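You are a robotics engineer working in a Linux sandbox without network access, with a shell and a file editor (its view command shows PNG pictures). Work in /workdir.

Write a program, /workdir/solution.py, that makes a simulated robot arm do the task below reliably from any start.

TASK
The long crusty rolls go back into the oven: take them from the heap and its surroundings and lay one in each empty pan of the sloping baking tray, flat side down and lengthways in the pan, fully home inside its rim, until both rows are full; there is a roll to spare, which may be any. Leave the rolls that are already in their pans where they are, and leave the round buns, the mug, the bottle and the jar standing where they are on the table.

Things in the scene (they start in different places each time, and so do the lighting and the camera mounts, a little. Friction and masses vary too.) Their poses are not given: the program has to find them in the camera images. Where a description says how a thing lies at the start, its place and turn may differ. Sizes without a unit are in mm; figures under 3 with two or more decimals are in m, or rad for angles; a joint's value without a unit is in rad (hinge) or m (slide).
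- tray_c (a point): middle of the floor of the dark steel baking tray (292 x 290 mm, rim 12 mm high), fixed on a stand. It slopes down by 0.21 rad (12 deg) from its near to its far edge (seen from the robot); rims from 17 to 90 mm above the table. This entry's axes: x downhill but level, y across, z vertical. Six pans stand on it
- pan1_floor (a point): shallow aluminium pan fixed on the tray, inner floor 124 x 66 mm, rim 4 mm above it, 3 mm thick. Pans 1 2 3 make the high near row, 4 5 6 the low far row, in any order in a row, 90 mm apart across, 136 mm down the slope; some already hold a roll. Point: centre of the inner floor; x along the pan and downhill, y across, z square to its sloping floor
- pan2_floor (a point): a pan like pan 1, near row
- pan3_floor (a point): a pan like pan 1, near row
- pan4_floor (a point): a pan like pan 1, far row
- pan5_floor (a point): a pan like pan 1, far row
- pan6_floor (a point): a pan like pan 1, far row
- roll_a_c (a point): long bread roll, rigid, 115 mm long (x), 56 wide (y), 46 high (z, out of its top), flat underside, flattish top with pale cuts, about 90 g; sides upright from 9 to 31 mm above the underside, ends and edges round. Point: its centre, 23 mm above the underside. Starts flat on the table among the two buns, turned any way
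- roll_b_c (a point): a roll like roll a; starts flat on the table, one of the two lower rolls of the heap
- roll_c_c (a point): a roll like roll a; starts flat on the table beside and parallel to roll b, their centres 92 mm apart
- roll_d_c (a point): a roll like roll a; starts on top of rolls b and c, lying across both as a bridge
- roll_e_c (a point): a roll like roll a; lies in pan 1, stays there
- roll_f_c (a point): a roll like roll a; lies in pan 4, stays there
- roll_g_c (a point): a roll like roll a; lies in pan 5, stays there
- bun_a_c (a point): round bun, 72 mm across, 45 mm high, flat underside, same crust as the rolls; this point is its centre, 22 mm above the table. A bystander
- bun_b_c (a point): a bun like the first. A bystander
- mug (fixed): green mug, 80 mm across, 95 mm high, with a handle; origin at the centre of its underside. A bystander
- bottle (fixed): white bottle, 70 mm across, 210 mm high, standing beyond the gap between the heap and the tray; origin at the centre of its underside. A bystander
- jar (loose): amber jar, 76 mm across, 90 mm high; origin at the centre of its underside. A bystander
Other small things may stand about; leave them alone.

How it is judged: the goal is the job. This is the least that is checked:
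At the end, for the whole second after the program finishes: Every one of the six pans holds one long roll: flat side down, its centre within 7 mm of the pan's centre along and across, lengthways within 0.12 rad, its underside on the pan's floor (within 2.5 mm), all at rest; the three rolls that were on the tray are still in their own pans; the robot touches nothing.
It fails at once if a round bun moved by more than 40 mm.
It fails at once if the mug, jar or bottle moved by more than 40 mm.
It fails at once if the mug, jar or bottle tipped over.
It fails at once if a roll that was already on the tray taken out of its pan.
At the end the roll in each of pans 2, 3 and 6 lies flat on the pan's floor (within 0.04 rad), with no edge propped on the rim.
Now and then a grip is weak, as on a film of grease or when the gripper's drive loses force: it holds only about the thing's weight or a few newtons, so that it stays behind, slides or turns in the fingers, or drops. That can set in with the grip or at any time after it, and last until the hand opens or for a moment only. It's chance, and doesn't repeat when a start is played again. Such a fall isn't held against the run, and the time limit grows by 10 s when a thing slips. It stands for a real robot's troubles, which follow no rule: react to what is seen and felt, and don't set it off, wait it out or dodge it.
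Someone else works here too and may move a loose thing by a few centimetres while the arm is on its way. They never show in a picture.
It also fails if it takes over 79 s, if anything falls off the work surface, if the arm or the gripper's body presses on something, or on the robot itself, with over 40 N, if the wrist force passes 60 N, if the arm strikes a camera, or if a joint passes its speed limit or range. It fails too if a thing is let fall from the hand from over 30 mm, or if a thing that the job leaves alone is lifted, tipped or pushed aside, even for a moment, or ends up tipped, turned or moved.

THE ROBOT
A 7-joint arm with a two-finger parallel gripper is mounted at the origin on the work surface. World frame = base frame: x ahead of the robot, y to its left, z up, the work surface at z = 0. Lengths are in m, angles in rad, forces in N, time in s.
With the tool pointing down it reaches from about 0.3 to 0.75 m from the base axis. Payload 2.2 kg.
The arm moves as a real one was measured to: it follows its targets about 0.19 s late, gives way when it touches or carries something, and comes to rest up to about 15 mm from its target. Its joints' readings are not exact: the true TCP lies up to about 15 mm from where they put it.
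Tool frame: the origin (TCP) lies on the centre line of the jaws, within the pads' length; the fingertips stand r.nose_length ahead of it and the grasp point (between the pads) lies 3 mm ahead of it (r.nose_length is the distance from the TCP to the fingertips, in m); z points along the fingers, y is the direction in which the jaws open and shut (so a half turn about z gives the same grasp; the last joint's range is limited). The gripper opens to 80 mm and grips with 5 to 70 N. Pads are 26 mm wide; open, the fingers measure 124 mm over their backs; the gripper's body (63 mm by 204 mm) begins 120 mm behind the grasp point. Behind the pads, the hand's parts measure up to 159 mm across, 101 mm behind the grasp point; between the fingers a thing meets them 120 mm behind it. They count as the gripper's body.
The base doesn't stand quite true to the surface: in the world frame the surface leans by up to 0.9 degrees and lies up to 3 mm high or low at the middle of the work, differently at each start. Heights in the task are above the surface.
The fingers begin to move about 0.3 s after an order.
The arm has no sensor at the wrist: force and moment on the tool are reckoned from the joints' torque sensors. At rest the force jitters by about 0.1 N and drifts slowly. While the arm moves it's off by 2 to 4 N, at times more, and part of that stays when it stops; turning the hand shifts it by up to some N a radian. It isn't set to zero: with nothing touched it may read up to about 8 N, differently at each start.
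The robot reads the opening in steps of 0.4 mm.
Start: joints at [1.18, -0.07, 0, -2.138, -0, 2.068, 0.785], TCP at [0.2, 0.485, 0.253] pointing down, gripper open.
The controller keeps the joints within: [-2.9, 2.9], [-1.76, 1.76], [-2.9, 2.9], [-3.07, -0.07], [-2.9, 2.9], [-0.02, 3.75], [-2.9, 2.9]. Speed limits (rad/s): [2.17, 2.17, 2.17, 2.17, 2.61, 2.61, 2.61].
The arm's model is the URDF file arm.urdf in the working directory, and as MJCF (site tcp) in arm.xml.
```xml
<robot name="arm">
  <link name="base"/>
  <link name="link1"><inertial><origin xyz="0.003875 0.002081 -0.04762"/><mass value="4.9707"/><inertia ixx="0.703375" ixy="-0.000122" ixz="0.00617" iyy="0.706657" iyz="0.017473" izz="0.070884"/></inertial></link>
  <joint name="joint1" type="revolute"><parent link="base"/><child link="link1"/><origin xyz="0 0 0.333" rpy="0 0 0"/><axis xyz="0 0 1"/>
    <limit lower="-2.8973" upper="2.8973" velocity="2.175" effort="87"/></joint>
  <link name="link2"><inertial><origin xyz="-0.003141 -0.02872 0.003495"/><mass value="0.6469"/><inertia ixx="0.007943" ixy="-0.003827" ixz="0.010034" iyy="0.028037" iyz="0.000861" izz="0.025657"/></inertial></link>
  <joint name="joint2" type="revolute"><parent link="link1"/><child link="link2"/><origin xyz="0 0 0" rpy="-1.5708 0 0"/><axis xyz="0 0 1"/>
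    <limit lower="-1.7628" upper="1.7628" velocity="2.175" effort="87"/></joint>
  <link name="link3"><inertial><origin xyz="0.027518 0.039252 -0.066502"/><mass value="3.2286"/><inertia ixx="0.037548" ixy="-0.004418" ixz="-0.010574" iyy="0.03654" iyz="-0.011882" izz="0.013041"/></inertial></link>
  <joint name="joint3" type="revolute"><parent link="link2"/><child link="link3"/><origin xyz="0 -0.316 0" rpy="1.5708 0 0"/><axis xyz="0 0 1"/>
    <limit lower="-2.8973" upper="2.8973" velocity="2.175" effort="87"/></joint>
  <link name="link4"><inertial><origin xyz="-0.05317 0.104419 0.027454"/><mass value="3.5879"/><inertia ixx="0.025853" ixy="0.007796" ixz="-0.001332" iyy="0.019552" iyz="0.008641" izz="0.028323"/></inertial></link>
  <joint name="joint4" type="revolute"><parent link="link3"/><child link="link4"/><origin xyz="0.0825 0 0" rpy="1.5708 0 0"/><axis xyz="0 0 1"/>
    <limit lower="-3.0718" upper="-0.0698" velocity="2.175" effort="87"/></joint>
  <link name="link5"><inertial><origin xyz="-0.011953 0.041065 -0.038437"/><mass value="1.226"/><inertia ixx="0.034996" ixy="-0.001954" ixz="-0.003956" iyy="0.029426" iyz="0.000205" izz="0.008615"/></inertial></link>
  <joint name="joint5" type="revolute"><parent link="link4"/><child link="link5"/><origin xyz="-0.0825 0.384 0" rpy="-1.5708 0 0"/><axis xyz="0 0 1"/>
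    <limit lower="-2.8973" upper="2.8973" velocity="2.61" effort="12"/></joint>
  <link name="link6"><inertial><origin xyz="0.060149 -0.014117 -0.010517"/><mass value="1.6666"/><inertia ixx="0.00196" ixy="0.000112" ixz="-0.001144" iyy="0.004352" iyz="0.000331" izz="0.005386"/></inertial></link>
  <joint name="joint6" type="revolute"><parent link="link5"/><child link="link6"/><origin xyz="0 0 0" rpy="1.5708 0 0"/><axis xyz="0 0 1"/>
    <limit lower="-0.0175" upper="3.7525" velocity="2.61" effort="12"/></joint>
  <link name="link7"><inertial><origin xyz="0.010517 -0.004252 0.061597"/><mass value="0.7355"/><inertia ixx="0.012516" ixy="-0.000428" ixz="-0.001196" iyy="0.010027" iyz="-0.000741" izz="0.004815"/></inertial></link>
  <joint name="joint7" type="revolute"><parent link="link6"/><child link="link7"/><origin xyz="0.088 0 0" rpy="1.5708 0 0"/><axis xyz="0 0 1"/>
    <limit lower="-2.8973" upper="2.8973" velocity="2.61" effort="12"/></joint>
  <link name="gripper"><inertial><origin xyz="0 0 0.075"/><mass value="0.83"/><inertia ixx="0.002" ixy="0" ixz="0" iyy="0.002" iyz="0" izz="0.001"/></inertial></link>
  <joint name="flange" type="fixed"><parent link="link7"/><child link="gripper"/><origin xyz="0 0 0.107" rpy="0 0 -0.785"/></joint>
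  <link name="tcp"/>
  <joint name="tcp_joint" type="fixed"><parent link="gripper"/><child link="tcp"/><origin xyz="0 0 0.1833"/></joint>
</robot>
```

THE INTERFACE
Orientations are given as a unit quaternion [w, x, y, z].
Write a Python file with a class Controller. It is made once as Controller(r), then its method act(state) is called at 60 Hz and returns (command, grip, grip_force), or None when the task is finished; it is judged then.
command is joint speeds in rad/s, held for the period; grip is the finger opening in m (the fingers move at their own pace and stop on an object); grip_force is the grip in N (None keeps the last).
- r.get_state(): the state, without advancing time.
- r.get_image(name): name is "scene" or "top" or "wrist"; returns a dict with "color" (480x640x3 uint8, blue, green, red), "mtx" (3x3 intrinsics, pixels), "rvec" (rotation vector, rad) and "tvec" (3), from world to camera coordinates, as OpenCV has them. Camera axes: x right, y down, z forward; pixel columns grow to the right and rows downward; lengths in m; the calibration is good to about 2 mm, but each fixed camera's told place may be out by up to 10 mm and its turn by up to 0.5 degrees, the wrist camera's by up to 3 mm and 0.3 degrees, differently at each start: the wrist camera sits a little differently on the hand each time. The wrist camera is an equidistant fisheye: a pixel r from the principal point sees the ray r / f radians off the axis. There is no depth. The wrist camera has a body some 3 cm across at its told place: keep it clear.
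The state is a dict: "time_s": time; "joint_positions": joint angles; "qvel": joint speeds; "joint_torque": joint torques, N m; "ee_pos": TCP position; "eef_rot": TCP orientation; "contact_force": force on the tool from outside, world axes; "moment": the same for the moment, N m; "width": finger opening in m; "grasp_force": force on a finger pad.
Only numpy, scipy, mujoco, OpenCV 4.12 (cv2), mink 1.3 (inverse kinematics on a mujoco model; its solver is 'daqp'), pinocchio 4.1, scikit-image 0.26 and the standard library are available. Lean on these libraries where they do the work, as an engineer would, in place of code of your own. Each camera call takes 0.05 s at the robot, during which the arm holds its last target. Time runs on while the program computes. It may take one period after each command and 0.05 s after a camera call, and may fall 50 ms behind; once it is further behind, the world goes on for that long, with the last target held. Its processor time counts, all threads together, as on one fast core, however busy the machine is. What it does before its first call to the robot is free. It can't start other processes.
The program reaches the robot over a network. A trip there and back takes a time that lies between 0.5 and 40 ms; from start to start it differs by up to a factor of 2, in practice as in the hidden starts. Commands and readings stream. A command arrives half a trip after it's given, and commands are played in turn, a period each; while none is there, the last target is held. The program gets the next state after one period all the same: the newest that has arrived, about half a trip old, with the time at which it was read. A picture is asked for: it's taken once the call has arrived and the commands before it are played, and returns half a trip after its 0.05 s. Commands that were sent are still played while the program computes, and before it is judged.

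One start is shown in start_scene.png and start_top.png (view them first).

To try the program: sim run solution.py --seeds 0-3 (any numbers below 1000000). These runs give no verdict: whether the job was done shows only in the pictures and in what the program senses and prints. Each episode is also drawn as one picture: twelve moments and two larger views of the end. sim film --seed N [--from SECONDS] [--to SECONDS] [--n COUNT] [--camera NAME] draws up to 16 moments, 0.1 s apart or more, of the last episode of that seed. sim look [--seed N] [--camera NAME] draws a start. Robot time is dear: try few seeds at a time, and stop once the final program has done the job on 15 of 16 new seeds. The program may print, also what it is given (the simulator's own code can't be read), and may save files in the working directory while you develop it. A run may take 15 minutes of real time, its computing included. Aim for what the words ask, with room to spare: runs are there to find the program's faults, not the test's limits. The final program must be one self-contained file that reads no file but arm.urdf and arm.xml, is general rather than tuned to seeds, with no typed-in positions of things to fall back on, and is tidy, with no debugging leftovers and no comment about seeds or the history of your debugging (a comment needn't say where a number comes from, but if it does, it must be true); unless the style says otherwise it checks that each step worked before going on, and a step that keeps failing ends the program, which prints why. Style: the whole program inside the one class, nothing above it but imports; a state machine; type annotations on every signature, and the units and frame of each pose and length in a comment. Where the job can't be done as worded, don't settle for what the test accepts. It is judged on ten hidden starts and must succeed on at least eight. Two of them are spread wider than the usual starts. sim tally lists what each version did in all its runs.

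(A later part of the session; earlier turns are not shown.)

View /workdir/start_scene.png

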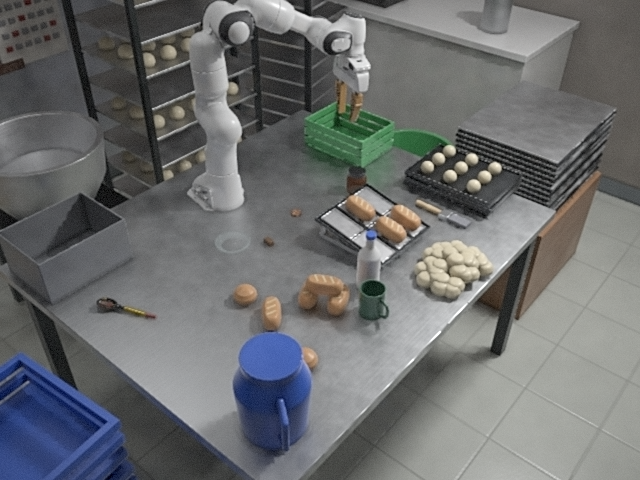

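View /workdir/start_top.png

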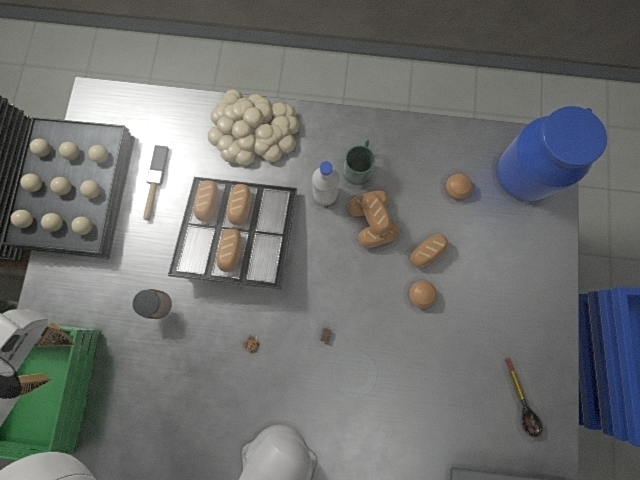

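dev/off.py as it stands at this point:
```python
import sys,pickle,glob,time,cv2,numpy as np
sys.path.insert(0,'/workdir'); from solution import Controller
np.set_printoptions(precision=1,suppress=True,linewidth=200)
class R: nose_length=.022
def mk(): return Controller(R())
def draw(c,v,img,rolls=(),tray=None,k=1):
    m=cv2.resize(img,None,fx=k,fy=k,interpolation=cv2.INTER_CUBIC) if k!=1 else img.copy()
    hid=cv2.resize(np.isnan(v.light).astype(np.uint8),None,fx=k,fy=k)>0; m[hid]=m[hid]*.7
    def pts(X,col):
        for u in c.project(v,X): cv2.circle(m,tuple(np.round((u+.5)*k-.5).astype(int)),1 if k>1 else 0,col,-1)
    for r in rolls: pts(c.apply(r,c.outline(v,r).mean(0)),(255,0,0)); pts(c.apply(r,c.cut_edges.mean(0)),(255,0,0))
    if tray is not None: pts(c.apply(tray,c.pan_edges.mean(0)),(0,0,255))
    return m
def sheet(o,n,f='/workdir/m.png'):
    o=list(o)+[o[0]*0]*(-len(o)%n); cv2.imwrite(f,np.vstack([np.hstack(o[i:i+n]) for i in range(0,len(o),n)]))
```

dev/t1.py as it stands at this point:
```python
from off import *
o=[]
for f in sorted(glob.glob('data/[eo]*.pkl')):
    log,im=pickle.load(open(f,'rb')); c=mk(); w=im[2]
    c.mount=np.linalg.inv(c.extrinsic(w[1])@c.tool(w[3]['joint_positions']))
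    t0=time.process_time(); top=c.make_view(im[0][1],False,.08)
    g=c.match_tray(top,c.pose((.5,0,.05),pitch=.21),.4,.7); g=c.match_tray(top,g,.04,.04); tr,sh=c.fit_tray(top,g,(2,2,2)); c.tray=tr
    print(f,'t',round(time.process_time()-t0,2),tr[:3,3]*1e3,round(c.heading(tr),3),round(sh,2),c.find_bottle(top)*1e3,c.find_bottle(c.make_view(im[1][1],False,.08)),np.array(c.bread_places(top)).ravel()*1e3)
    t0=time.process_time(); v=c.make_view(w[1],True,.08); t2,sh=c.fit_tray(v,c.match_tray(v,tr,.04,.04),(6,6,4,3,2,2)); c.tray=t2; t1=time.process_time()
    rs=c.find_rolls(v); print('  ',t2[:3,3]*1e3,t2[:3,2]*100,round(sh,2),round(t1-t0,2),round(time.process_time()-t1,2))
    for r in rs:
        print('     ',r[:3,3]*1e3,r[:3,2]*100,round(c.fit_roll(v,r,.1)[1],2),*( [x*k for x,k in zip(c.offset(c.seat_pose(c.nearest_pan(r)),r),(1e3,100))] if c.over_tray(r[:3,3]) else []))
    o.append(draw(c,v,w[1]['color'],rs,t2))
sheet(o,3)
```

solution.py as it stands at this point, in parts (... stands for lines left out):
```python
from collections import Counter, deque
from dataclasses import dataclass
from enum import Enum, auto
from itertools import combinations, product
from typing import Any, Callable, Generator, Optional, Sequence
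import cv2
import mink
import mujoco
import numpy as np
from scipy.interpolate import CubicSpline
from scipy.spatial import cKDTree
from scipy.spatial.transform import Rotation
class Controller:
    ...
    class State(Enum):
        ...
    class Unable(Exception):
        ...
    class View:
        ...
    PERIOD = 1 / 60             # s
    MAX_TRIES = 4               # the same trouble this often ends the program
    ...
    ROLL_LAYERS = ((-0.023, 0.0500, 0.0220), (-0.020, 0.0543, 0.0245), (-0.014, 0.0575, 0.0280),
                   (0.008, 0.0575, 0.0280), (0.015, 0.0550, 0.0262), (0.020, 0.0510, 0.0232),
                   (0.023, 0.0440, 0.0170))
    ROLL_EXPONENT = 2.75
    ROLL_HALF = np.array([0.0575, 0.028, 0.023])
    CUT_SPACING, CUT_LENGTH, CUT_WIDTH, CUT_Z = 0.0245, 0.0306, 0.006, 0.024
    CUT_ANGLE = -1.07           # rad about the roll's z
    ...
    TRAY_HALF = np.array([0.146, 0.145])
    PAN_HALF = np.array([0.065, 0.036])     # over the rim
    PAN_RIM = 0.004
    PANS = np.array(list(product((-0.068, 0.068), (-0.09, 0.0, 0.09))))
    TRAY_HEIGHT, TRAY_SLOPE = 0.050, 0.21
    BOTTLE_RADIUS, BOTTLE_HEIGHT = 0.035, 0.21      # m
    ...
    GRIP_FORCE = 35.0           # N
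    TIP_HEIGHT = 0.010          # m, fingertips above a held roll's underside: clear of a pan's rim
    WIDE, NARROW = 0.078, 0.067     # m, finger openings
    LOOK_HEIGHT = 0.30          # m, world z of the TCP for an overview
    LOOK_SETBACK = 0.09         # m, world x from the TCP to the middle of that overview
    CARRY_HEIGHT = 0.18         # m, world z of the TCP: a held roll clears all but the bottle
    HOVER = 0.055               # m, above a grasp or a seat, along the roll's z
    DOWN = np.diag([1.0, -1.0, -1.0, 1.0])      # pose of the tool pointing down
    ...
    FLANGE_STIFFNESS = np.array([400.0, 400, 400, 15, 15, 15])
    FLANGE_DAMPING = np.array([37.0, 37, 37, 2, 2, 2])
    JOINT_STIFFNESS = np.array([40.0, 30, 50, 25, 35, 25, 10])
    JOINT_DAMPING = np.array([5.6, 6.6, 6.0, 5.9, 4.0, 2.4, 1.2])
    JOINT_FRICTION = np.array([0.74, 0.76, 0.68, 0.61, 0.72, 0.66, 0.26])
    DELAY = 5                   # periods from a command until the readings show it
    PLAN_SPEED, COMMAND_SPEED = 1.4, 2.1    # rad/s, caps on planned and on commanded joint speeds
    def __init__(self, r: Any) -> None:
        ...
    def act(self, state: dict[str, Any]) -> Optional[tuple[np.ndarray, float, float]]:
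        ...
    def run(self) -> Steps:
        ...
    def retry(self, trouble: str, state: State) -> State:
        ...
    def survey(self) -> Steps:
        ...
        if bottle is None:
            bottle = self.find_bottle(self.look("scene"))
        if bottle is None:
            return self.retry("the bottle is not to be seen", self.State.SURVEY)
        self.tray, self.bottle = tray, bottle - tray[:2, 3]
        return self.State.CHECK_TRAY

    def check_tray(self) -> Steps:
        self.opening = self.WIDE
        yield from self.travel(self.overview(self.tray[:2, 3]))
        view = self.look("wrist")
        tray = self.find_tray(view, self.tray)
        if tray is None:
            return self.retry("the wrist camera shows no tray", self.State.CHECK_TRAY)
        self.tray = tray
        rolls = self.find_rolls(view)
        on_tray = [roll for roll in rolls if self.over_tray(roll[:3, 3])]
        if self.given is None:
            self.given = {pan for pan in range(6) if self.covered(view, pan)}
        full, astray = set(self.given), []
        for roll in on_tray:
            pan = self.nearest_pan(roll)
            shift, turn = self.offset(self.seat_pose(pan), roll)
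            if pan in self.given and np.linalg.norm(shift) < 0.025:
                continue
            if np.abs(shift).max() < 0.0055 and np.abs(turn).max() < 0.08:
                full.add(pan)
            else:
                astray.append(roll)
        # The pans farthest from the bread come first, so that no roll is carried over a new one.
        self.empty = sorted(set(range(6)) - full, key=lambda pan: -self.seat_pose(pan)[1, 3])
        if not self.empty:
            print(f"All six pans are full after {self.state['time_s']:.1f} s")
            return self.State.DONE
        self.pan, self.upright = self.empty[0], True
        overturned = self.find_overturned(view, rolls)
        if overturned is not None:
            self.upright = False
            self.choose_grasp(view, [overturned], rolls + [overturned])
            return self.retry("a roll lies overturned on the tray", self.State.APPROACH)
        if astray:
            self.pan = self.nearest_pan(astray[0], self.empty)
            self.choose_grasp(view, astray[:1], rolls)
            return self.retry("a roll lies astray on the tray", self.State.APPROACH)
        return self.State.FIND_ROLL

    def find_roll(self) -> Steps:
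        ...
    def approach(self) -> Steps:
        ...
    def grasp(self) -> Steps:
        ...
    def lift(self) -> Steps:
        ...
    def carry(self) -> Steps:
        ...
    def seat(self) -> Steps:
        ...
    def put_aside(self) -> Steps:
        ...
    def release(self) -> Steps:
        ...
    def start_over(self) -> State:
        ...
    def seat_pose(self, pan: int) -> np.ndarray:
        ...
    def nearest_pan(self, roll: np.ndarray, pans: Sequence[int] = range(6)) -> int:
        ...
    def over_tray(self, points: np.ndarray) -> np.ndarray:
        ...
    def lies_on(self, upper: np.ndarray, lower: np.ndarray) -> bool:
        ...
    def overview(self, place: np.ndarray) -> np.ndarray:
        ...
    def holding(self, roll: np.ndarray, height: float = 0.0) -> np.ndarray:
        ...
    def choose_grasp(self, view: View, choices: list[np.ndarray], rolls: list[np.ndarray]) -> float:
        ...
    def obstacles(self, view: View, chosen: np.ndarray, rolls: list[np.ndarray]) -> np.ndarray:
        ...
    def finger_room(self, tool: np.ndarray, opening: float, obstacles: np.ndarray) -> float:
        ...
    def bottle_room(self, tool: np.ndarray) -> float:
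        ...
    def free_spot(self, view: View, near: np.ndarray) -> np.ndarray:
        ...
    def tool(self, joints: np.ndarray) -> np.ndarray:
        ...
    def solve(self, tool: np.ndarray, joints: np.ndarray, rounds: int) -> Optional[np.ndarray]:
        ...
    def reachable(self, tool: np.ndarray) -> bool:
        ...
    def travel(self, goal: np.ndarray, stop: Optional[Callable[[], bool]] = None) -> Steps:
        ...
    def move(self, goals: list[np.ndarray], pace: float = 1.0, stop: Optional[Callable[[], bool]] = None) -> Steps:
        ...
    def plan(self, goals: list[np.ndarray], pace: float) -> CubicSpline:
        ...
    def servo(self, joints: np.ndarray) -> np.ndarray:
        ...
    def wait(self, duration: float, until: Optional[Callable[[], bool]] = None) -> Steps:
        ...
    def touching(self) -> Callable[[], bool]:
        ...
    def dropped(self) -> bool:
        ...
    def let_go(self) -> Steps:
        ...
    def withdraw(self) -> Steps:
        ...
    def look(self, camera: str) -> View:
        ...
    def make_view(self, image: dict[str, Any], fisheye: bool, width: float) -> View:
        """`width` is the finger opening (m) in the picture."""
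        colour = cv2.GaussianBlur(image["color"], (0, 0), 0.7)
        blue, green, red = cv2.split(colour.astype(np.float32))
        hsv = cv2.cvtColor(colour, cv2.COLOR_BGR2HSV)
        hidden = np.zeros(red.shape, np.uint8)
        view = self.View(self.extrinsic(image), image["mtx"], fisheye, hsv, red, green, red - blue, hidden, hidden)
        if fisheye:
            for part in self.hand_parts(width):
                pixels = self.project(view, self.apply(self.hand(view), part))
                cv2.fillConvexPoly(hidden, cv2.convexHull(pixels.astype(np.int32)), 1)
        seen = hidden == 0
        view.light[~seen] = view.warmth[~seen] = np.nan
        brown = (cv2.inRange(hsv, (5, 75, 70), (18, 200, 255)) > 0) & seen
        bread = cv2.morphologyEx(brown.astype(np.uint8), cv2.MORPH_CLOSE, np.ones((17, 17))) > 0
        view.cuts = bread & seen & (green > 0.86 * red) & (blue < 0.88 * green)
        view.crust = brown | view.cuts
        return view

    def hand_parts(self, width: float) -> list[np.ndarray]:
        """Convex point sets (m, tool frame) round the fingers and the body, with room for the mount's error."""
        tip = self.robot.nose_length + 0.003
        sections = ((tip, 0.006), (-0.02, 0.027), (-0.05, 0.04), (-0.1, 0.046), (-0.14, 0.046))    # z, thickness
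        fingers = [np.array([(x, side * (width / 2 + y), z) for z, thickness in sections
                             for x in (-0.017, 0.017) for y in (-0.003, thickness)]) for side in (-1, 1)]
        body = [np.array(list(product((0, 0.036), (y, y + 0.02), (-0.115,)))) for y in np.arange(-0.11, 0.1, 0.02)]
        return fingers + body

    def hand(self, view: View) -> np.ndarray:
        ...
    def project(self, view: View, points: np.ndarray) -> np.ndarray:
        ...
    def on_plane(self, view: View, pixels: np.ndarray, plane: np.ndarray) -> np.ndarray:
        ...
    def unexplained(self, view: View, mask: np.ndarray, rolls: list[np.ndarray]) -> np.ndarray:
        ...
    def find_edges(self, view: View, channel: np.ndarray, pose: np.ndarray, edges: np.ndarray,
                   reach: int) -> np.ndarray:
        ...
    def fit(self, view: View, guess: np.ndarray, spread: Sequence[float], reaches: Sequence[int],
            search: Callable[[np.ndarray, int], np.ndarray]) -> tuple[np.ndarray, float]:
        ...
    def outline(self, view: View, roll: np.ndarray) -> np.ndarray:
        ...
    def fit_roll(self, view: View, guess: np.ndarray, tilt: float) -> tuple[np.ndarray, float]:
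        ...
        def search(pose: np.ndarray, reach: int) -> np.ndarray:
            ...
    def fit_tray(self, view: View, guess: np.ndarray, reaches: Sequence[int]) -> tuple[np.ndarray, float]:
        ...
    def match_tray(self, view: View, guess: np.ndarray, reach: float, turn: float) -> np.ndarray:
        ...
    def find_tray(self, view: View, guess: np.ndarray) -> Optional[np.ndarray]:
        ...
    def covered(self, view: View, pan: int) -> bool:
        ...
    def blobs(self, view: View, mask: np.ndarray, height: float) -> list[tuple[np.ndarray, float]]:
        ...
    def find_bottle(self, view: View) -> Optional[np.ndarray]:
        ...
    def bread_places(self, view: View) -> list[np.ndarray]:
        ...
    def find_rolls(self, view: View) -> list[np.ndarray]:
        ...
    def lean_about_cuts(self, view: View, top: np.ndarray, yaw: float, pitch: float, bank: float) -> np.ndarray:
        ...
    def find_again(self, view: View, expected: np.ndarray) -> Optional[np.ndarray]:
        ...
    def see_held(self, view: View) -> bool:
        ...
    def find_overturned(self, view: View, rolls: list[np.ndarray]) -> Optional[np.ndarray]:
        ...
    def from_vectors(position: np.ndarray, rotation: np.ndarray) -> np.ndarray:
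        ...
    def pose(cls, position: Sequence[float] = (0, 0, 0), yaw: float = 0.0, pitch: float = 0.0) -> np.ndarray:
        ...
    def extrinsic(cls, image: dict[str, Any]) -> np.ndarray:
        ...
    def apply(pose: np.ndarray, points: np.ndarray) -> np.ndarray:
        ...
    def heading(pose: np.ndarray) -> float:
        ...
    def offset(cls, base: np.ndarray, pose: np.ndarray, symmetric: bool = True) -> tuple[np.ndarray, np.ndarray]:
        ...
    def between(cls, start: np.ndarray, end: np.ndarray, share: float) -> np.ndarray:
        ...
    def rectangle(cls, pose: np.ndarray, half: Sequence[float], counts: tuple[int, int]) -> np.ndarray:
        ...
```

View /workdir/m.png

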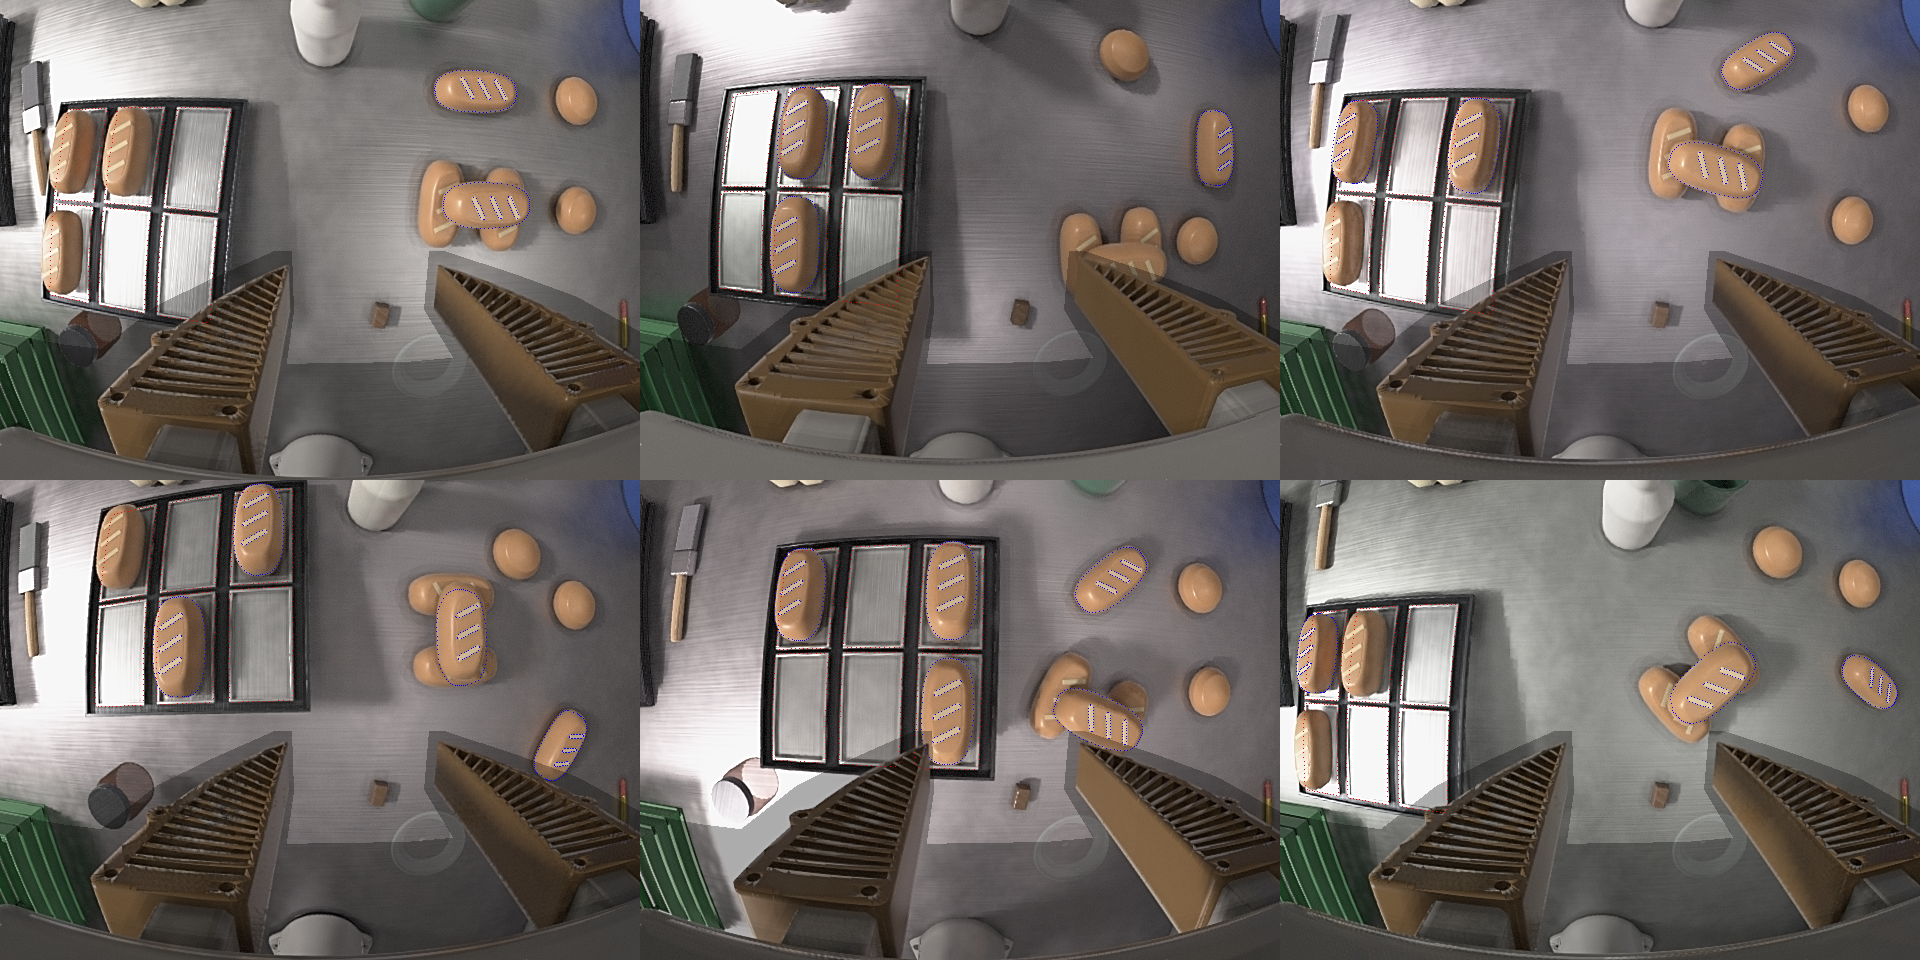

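```bash
cd /workdir; python - <<'E'
s=open('solution.py').read()
s=s.replace('''        fingers = [np.array([(x, side * (width / 2 + y), z) for z, thickness in sections
                             for x in (-0.017, 0.017) for y in (-0.003, thickness)]) for side in (-1, 1)]
        body = [np.array(list(product((0, 0.036), (y, y + 0.02), (-0.115,)))) for y in np.arange(-0.11, 0.1, 0.02)]
        return fingers + body
''','''        return [np.array([(x, side * (width / 2 + y), z) for z, thickness in sections
                          for x in (-0.017, 0.017) for y in (-0.003, thickness)]) for side in (-1, 1)]
''').replace("round the fingers and the body,","round the two fingers,").replace("hand_parts","fingers")
s=s.replace('''            for part in self.fingers(width):
                pixels = self.project(view, self.apply(self.hand(view), part))''','''            hidden[-50:] = 1    # the gripper's body
            for finger in self.fingers(width):
                pixels = self.project(view, self.apply(self.hand(view), finger))''')
s=s.replace("(-0.02, 0.027), (-0.05, 0.04), (-0.1, 0.046)","(-0.02, 0.024), (-0.05, 0.036), (-0.1, 0.046)")
open('solution.py','w').write(s)
E
cat > dev/cal2.py <<'E'
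from off import *
from scipy.optimize import least_squares
np.set_printoptions(precision=2)
c=mk(); D=[]
def add(img,st,tray,pans=None):
    c.mount=np.linalg.inv(c.extrinsic(img)@c.tool(st['joint_positions']))
    v=c.make_view(img,True,st['width']); t=c.find_tray(v,tray)
    if t is None: return
    c.tray=t=c.fit_tray(v,t,(2,2))[0]
    m=c.find_edges(v,v.light,t,c.pan_edges,2); e=((m[:,5:]-c.project(v,c.apply(t,m[:,:3])))*m[:,3:5]).sum(1)
    print(t[:3,3]*1e3,t[:3,2]*100,'edge bias',np.nanmedian(e).round(2),np.nanmedian(abs(e)).round(2))
    for p in range(6):
        if c.covered(v,p) and (pans is None or p in pans):
            r,sh=c.fit_roll(v,c.seat_pose(p),.01)
            if sh>.75:
                o=c.offset(c.seat_pose(p),r); D.append([v,c.seat_pose(p),np.r_[o[0][:2]*1e3*0,o[1][2]*100]])
for f in sorted(glob.glob('data/[eop]*.pkl')):
    log,im=pickle.load(open(f,'rb')); top=c.make_view(im[0][1],False,.08); tr=c.find_tray(top,c.match_tray(top,c.pose((.5,0,.05),pitch=.21),.4,.7))
    for w in ([x for x in im if x[0]=='wrist'][1:4] if 'probe' in f else [im[2]]): add(w[1],w[3],tr)
for f in sys.argv[1:]:
    for e in pickle.load(open(f,'rb'))['views']:
        if e['cam']=='wrist' and e['fn'] in('check_tray','seat') and e['given']: add(e['img'],e['st'],e['tray'],e['given'])
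print(len(D))
S=np.array([2.75,50,22,54.3,24.5,55,26.2,51,23.2,44,17,24.5,30.6,6,-1.07,24,0,0,0,0]);S00=S.copy()
def setS(S):
    a=np.linspace(0,2*np.pi,64,endpoint=False);ring=np.c_[np.cos(a),np.sin(a)];ring/=np.linalg.norm(ring,S[0],axis=1,keepdims=True)
    L=[(0,S[1],S[2]),(3,S[3],S[4]),(9,57.5,28),(31,57.5,28),(38,S[5],S[6]),(43,S[7],S[8]),(46,S[9],S[10])]
    c.roll_shape=np.vstack([np.c_[ring*(a,b),np.full(64,z-23)] for z,a,b in L])*1e-3
    c.cut_edges=np.hstack([c.rectangle(c.pose((k*S[11]*1e-3,0,S[15]*1e-3),yaw=S[14]),(S[12]/2e3,S[13]/2e3),(8,2)) for k in(-1,0,1)])
T=lambda s,x,S:s@c.pose((x[0]*1e-3,x[1]*1e-3,S[18]*1e-3),x[2]*.01)
from scipy.sparse import lil_matrix
for it,reach in enumerate((6,4,3,2,2,2)):
    setS(S);M=[]
    for v,s,x in D:
        P=T(s,x,S); m=c.find_edges(v,v.light,P,c.cut_edges,reach); m=m[np.isfinite(m[:,-1])]; mid=c.cut_edges.mean(0); i1=np.array([np.linalg.norm(mid-p,axis=1).argmin() for p in m[:,:3]],int)
        px=c.project(v,c.apply(P,c.roll_shape)).astype(np.float32);h=cv2.convexHull(px,returnPoints=False)[:,0];H=np.array([h,np.roll(h,-1)]);E=c.roll_shape[H]
        n=c.find_edges(v,v.warmth,P,E,reach+1);n=n[np.isfinite(n[:,-1])];i2=H[:,[np.linalg.norm(E.mean(0)-p,axis=1).argmin() for p in n[:,:3]]];M.append((m,i1,n,i2))
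    def f(y,rep=False):
        s_=y[:20];setS(s_);mid=c.cut_edges.mean(0);w=np.full(20,.5);w[18]=30;w[15]=1;r=[(s_-S00)*w];A=[];B=[]
        for k,((v,s,_),(m,i1,n,i2)) in enumerate(zip(D,M)):
            P=T(s,y[20+3*k:23+3*k],s_)
            a=((c.project(v,c.apply(P,mid[i1]))-m[:,5:])*m[:,3:5]).sum(1)+s_[16];b=((c.project(v,c.apply(P,c.roll_shape[i2].mean(0)))-n[:,5:])*n[:,3:5]).sum(1)+s_[17];r+=[a,b];A+=list(a);B+=list(b)
        if rep:print(np.median(np.abs(A)),np.median(np.abs(B)))
        return np.concatenate(r)
    y=np.r_[S,np.concatenate([d[2] for d in D])];sp=lil_matrix((len(f(y)),len(y)));sp[:,:20]=1;i=20
    for k,m in enumerate(M): n=len(m[0])+len(m[2]);sp[i:i+n,20+3*k:23+3*k]=1;i+=n
    y=least_squares(f,y,loss='cauchy',f_scale=.2*reach,jac_sparsity=sp,x_scale='jac',max_nfev=15).x;f(y,True);S=y[:20];print(S)
    for k,d in enumerate(D):d[2]=y[20+3*k:23+3*k]
print(y[20:].reshape(-1,3).T)
E
OMP_NUM_THREADS=1 python dev/cal2.py
cat > dev/t2.py <<'E'
from off import *
o=[]
for f in sorted(glob.glob('data/[eo]*.pkl')):
    log,im=pickle.load(open(f,'rb')); c=mk(); w=im[2]
    c.mount=np.linalg.inv(c.extrinsic(w[1])@c.tool(w[3]['joint_positions']));v=c.make_view(w[1],True,.08)
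    m=w[1]['color'].copy(); m[v.crust]=(0,80,160); m[v.cuts]=(255,255,0); o.append(m)
sheet(o,3)
E
python dev/t2.py
```

View /workdir/m.png

```text
[478.29 240.34  57.6 ] [19.22 -1.6  98.12] edge bias 0.2 0.25
[499.07 185.93  58.33] [19.23 -1.2  98.13] edge bias 0.2 0.27
[490.68 236.25  57.22] [20.25 -1.15 97.92] edge bias 0.2 0.2
[591.64 150.87  60.89] [18.77  1.01 98.22] edge bias 0.18 0.25
[519.56  93.82  64.54] [20.14 -0.3  97.95] edge bias 0.22 0.26
[457.37 304.6   61.08] [19.51 -1.24 98.07] edge bias 0.28 0.33
[474.25 257.59  60.32] [20.07  2.38 97.94] edge bias 0.03 0.14
[472.15 258.25  59.92] [20.08  2.35 97.94] edge bias 0.04 0.18
[471.26 256.7   58.92] [19.95  2.88 97.95] edge bias 0.11 0.18
26
0.14142833224100534 0.3900237673045329
[ 2.67 50.01 22.31 55.51 25.37 53.48 25.86 51.   23.03 44.   17.   24.03 30.25  5.98 -1.07 23.58 -0.11 -1.23 -0.01  0.  ]
0.13113943615378765 0.3848863566145351
[ 2.76 50.   22.   54.63 25.8  55.11 26.07 50.96 23.9  44.   17.   24.01 30.25  6.11 -1.07 23.95 -0.19 -1.51 -0.01  0.  ]
0.12325046978078916 0.36567329054718267
[ 2.76 50.   22.   54.73 25.75 53.81 26.01 51.12 23.7  44.   17.   24.01 30.3   6.2  -1.07 23.89 -0.22 -1.45  0.    0.  ]
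0.1178666987767385 0.3770571628725722
[ 2.76 50.   22.   54.85 25.87 53.55 26.2  51.4  24.01 44.   17.   24.01 30.34  6.26 -1.07 23.98 -0.25 -1.55 -0.    0.  ]
0.12172705489563057 0.37958361042569533
[ 2.78 50.   22.   54.62 25.8  54.99 26.05 51.15 24.11 44.   17.   24.   30.37  6.29 -1.07 24.06 -0.27 -1.56 -0.    0.  ]
0.12087355920639198 0.3672657335050419
[ 2.76 50.   22.   54.89 25.69 53.95 25.98 51.48 23.84 44.   17.   24.01 30.41  6.31 -1.07 23.98 -0.28 -1.47  0.    0.  ]
[[ 0.78  0.99 -0.47  0.85  0.97 -0.59  0.79 -1.16  0.38 -2.17 -1.75  0.59 -0.58 -0.42 -1.38  0.48 -1.7  -0.78  0.17  1.03 -1.92  0.3   0.95  0.32  1.03 -1.97]
 [ 0.59  0.11  0.15 -1.1   0.06 -0.4   0.3   1.5  -0.06  0.09  0.88  0.86  0.53  0.65  0.82 -1.33  0.56 -0.68 -0.55  0.48  0.09 -0.52  0.66 -0.86  0.2  -0.07]
 [ 0.15  0.04 -0.41  0.22 -0.4  -0.32 -0.5  -0.47  0.18 -0.32  0.15  0.39 -0.36 -0.12 -0.88 -0.92  0.09  0.72 -0.07  0.1  -0.45 -0.05 -0.01  0.08 -0.33  0.26]]
```

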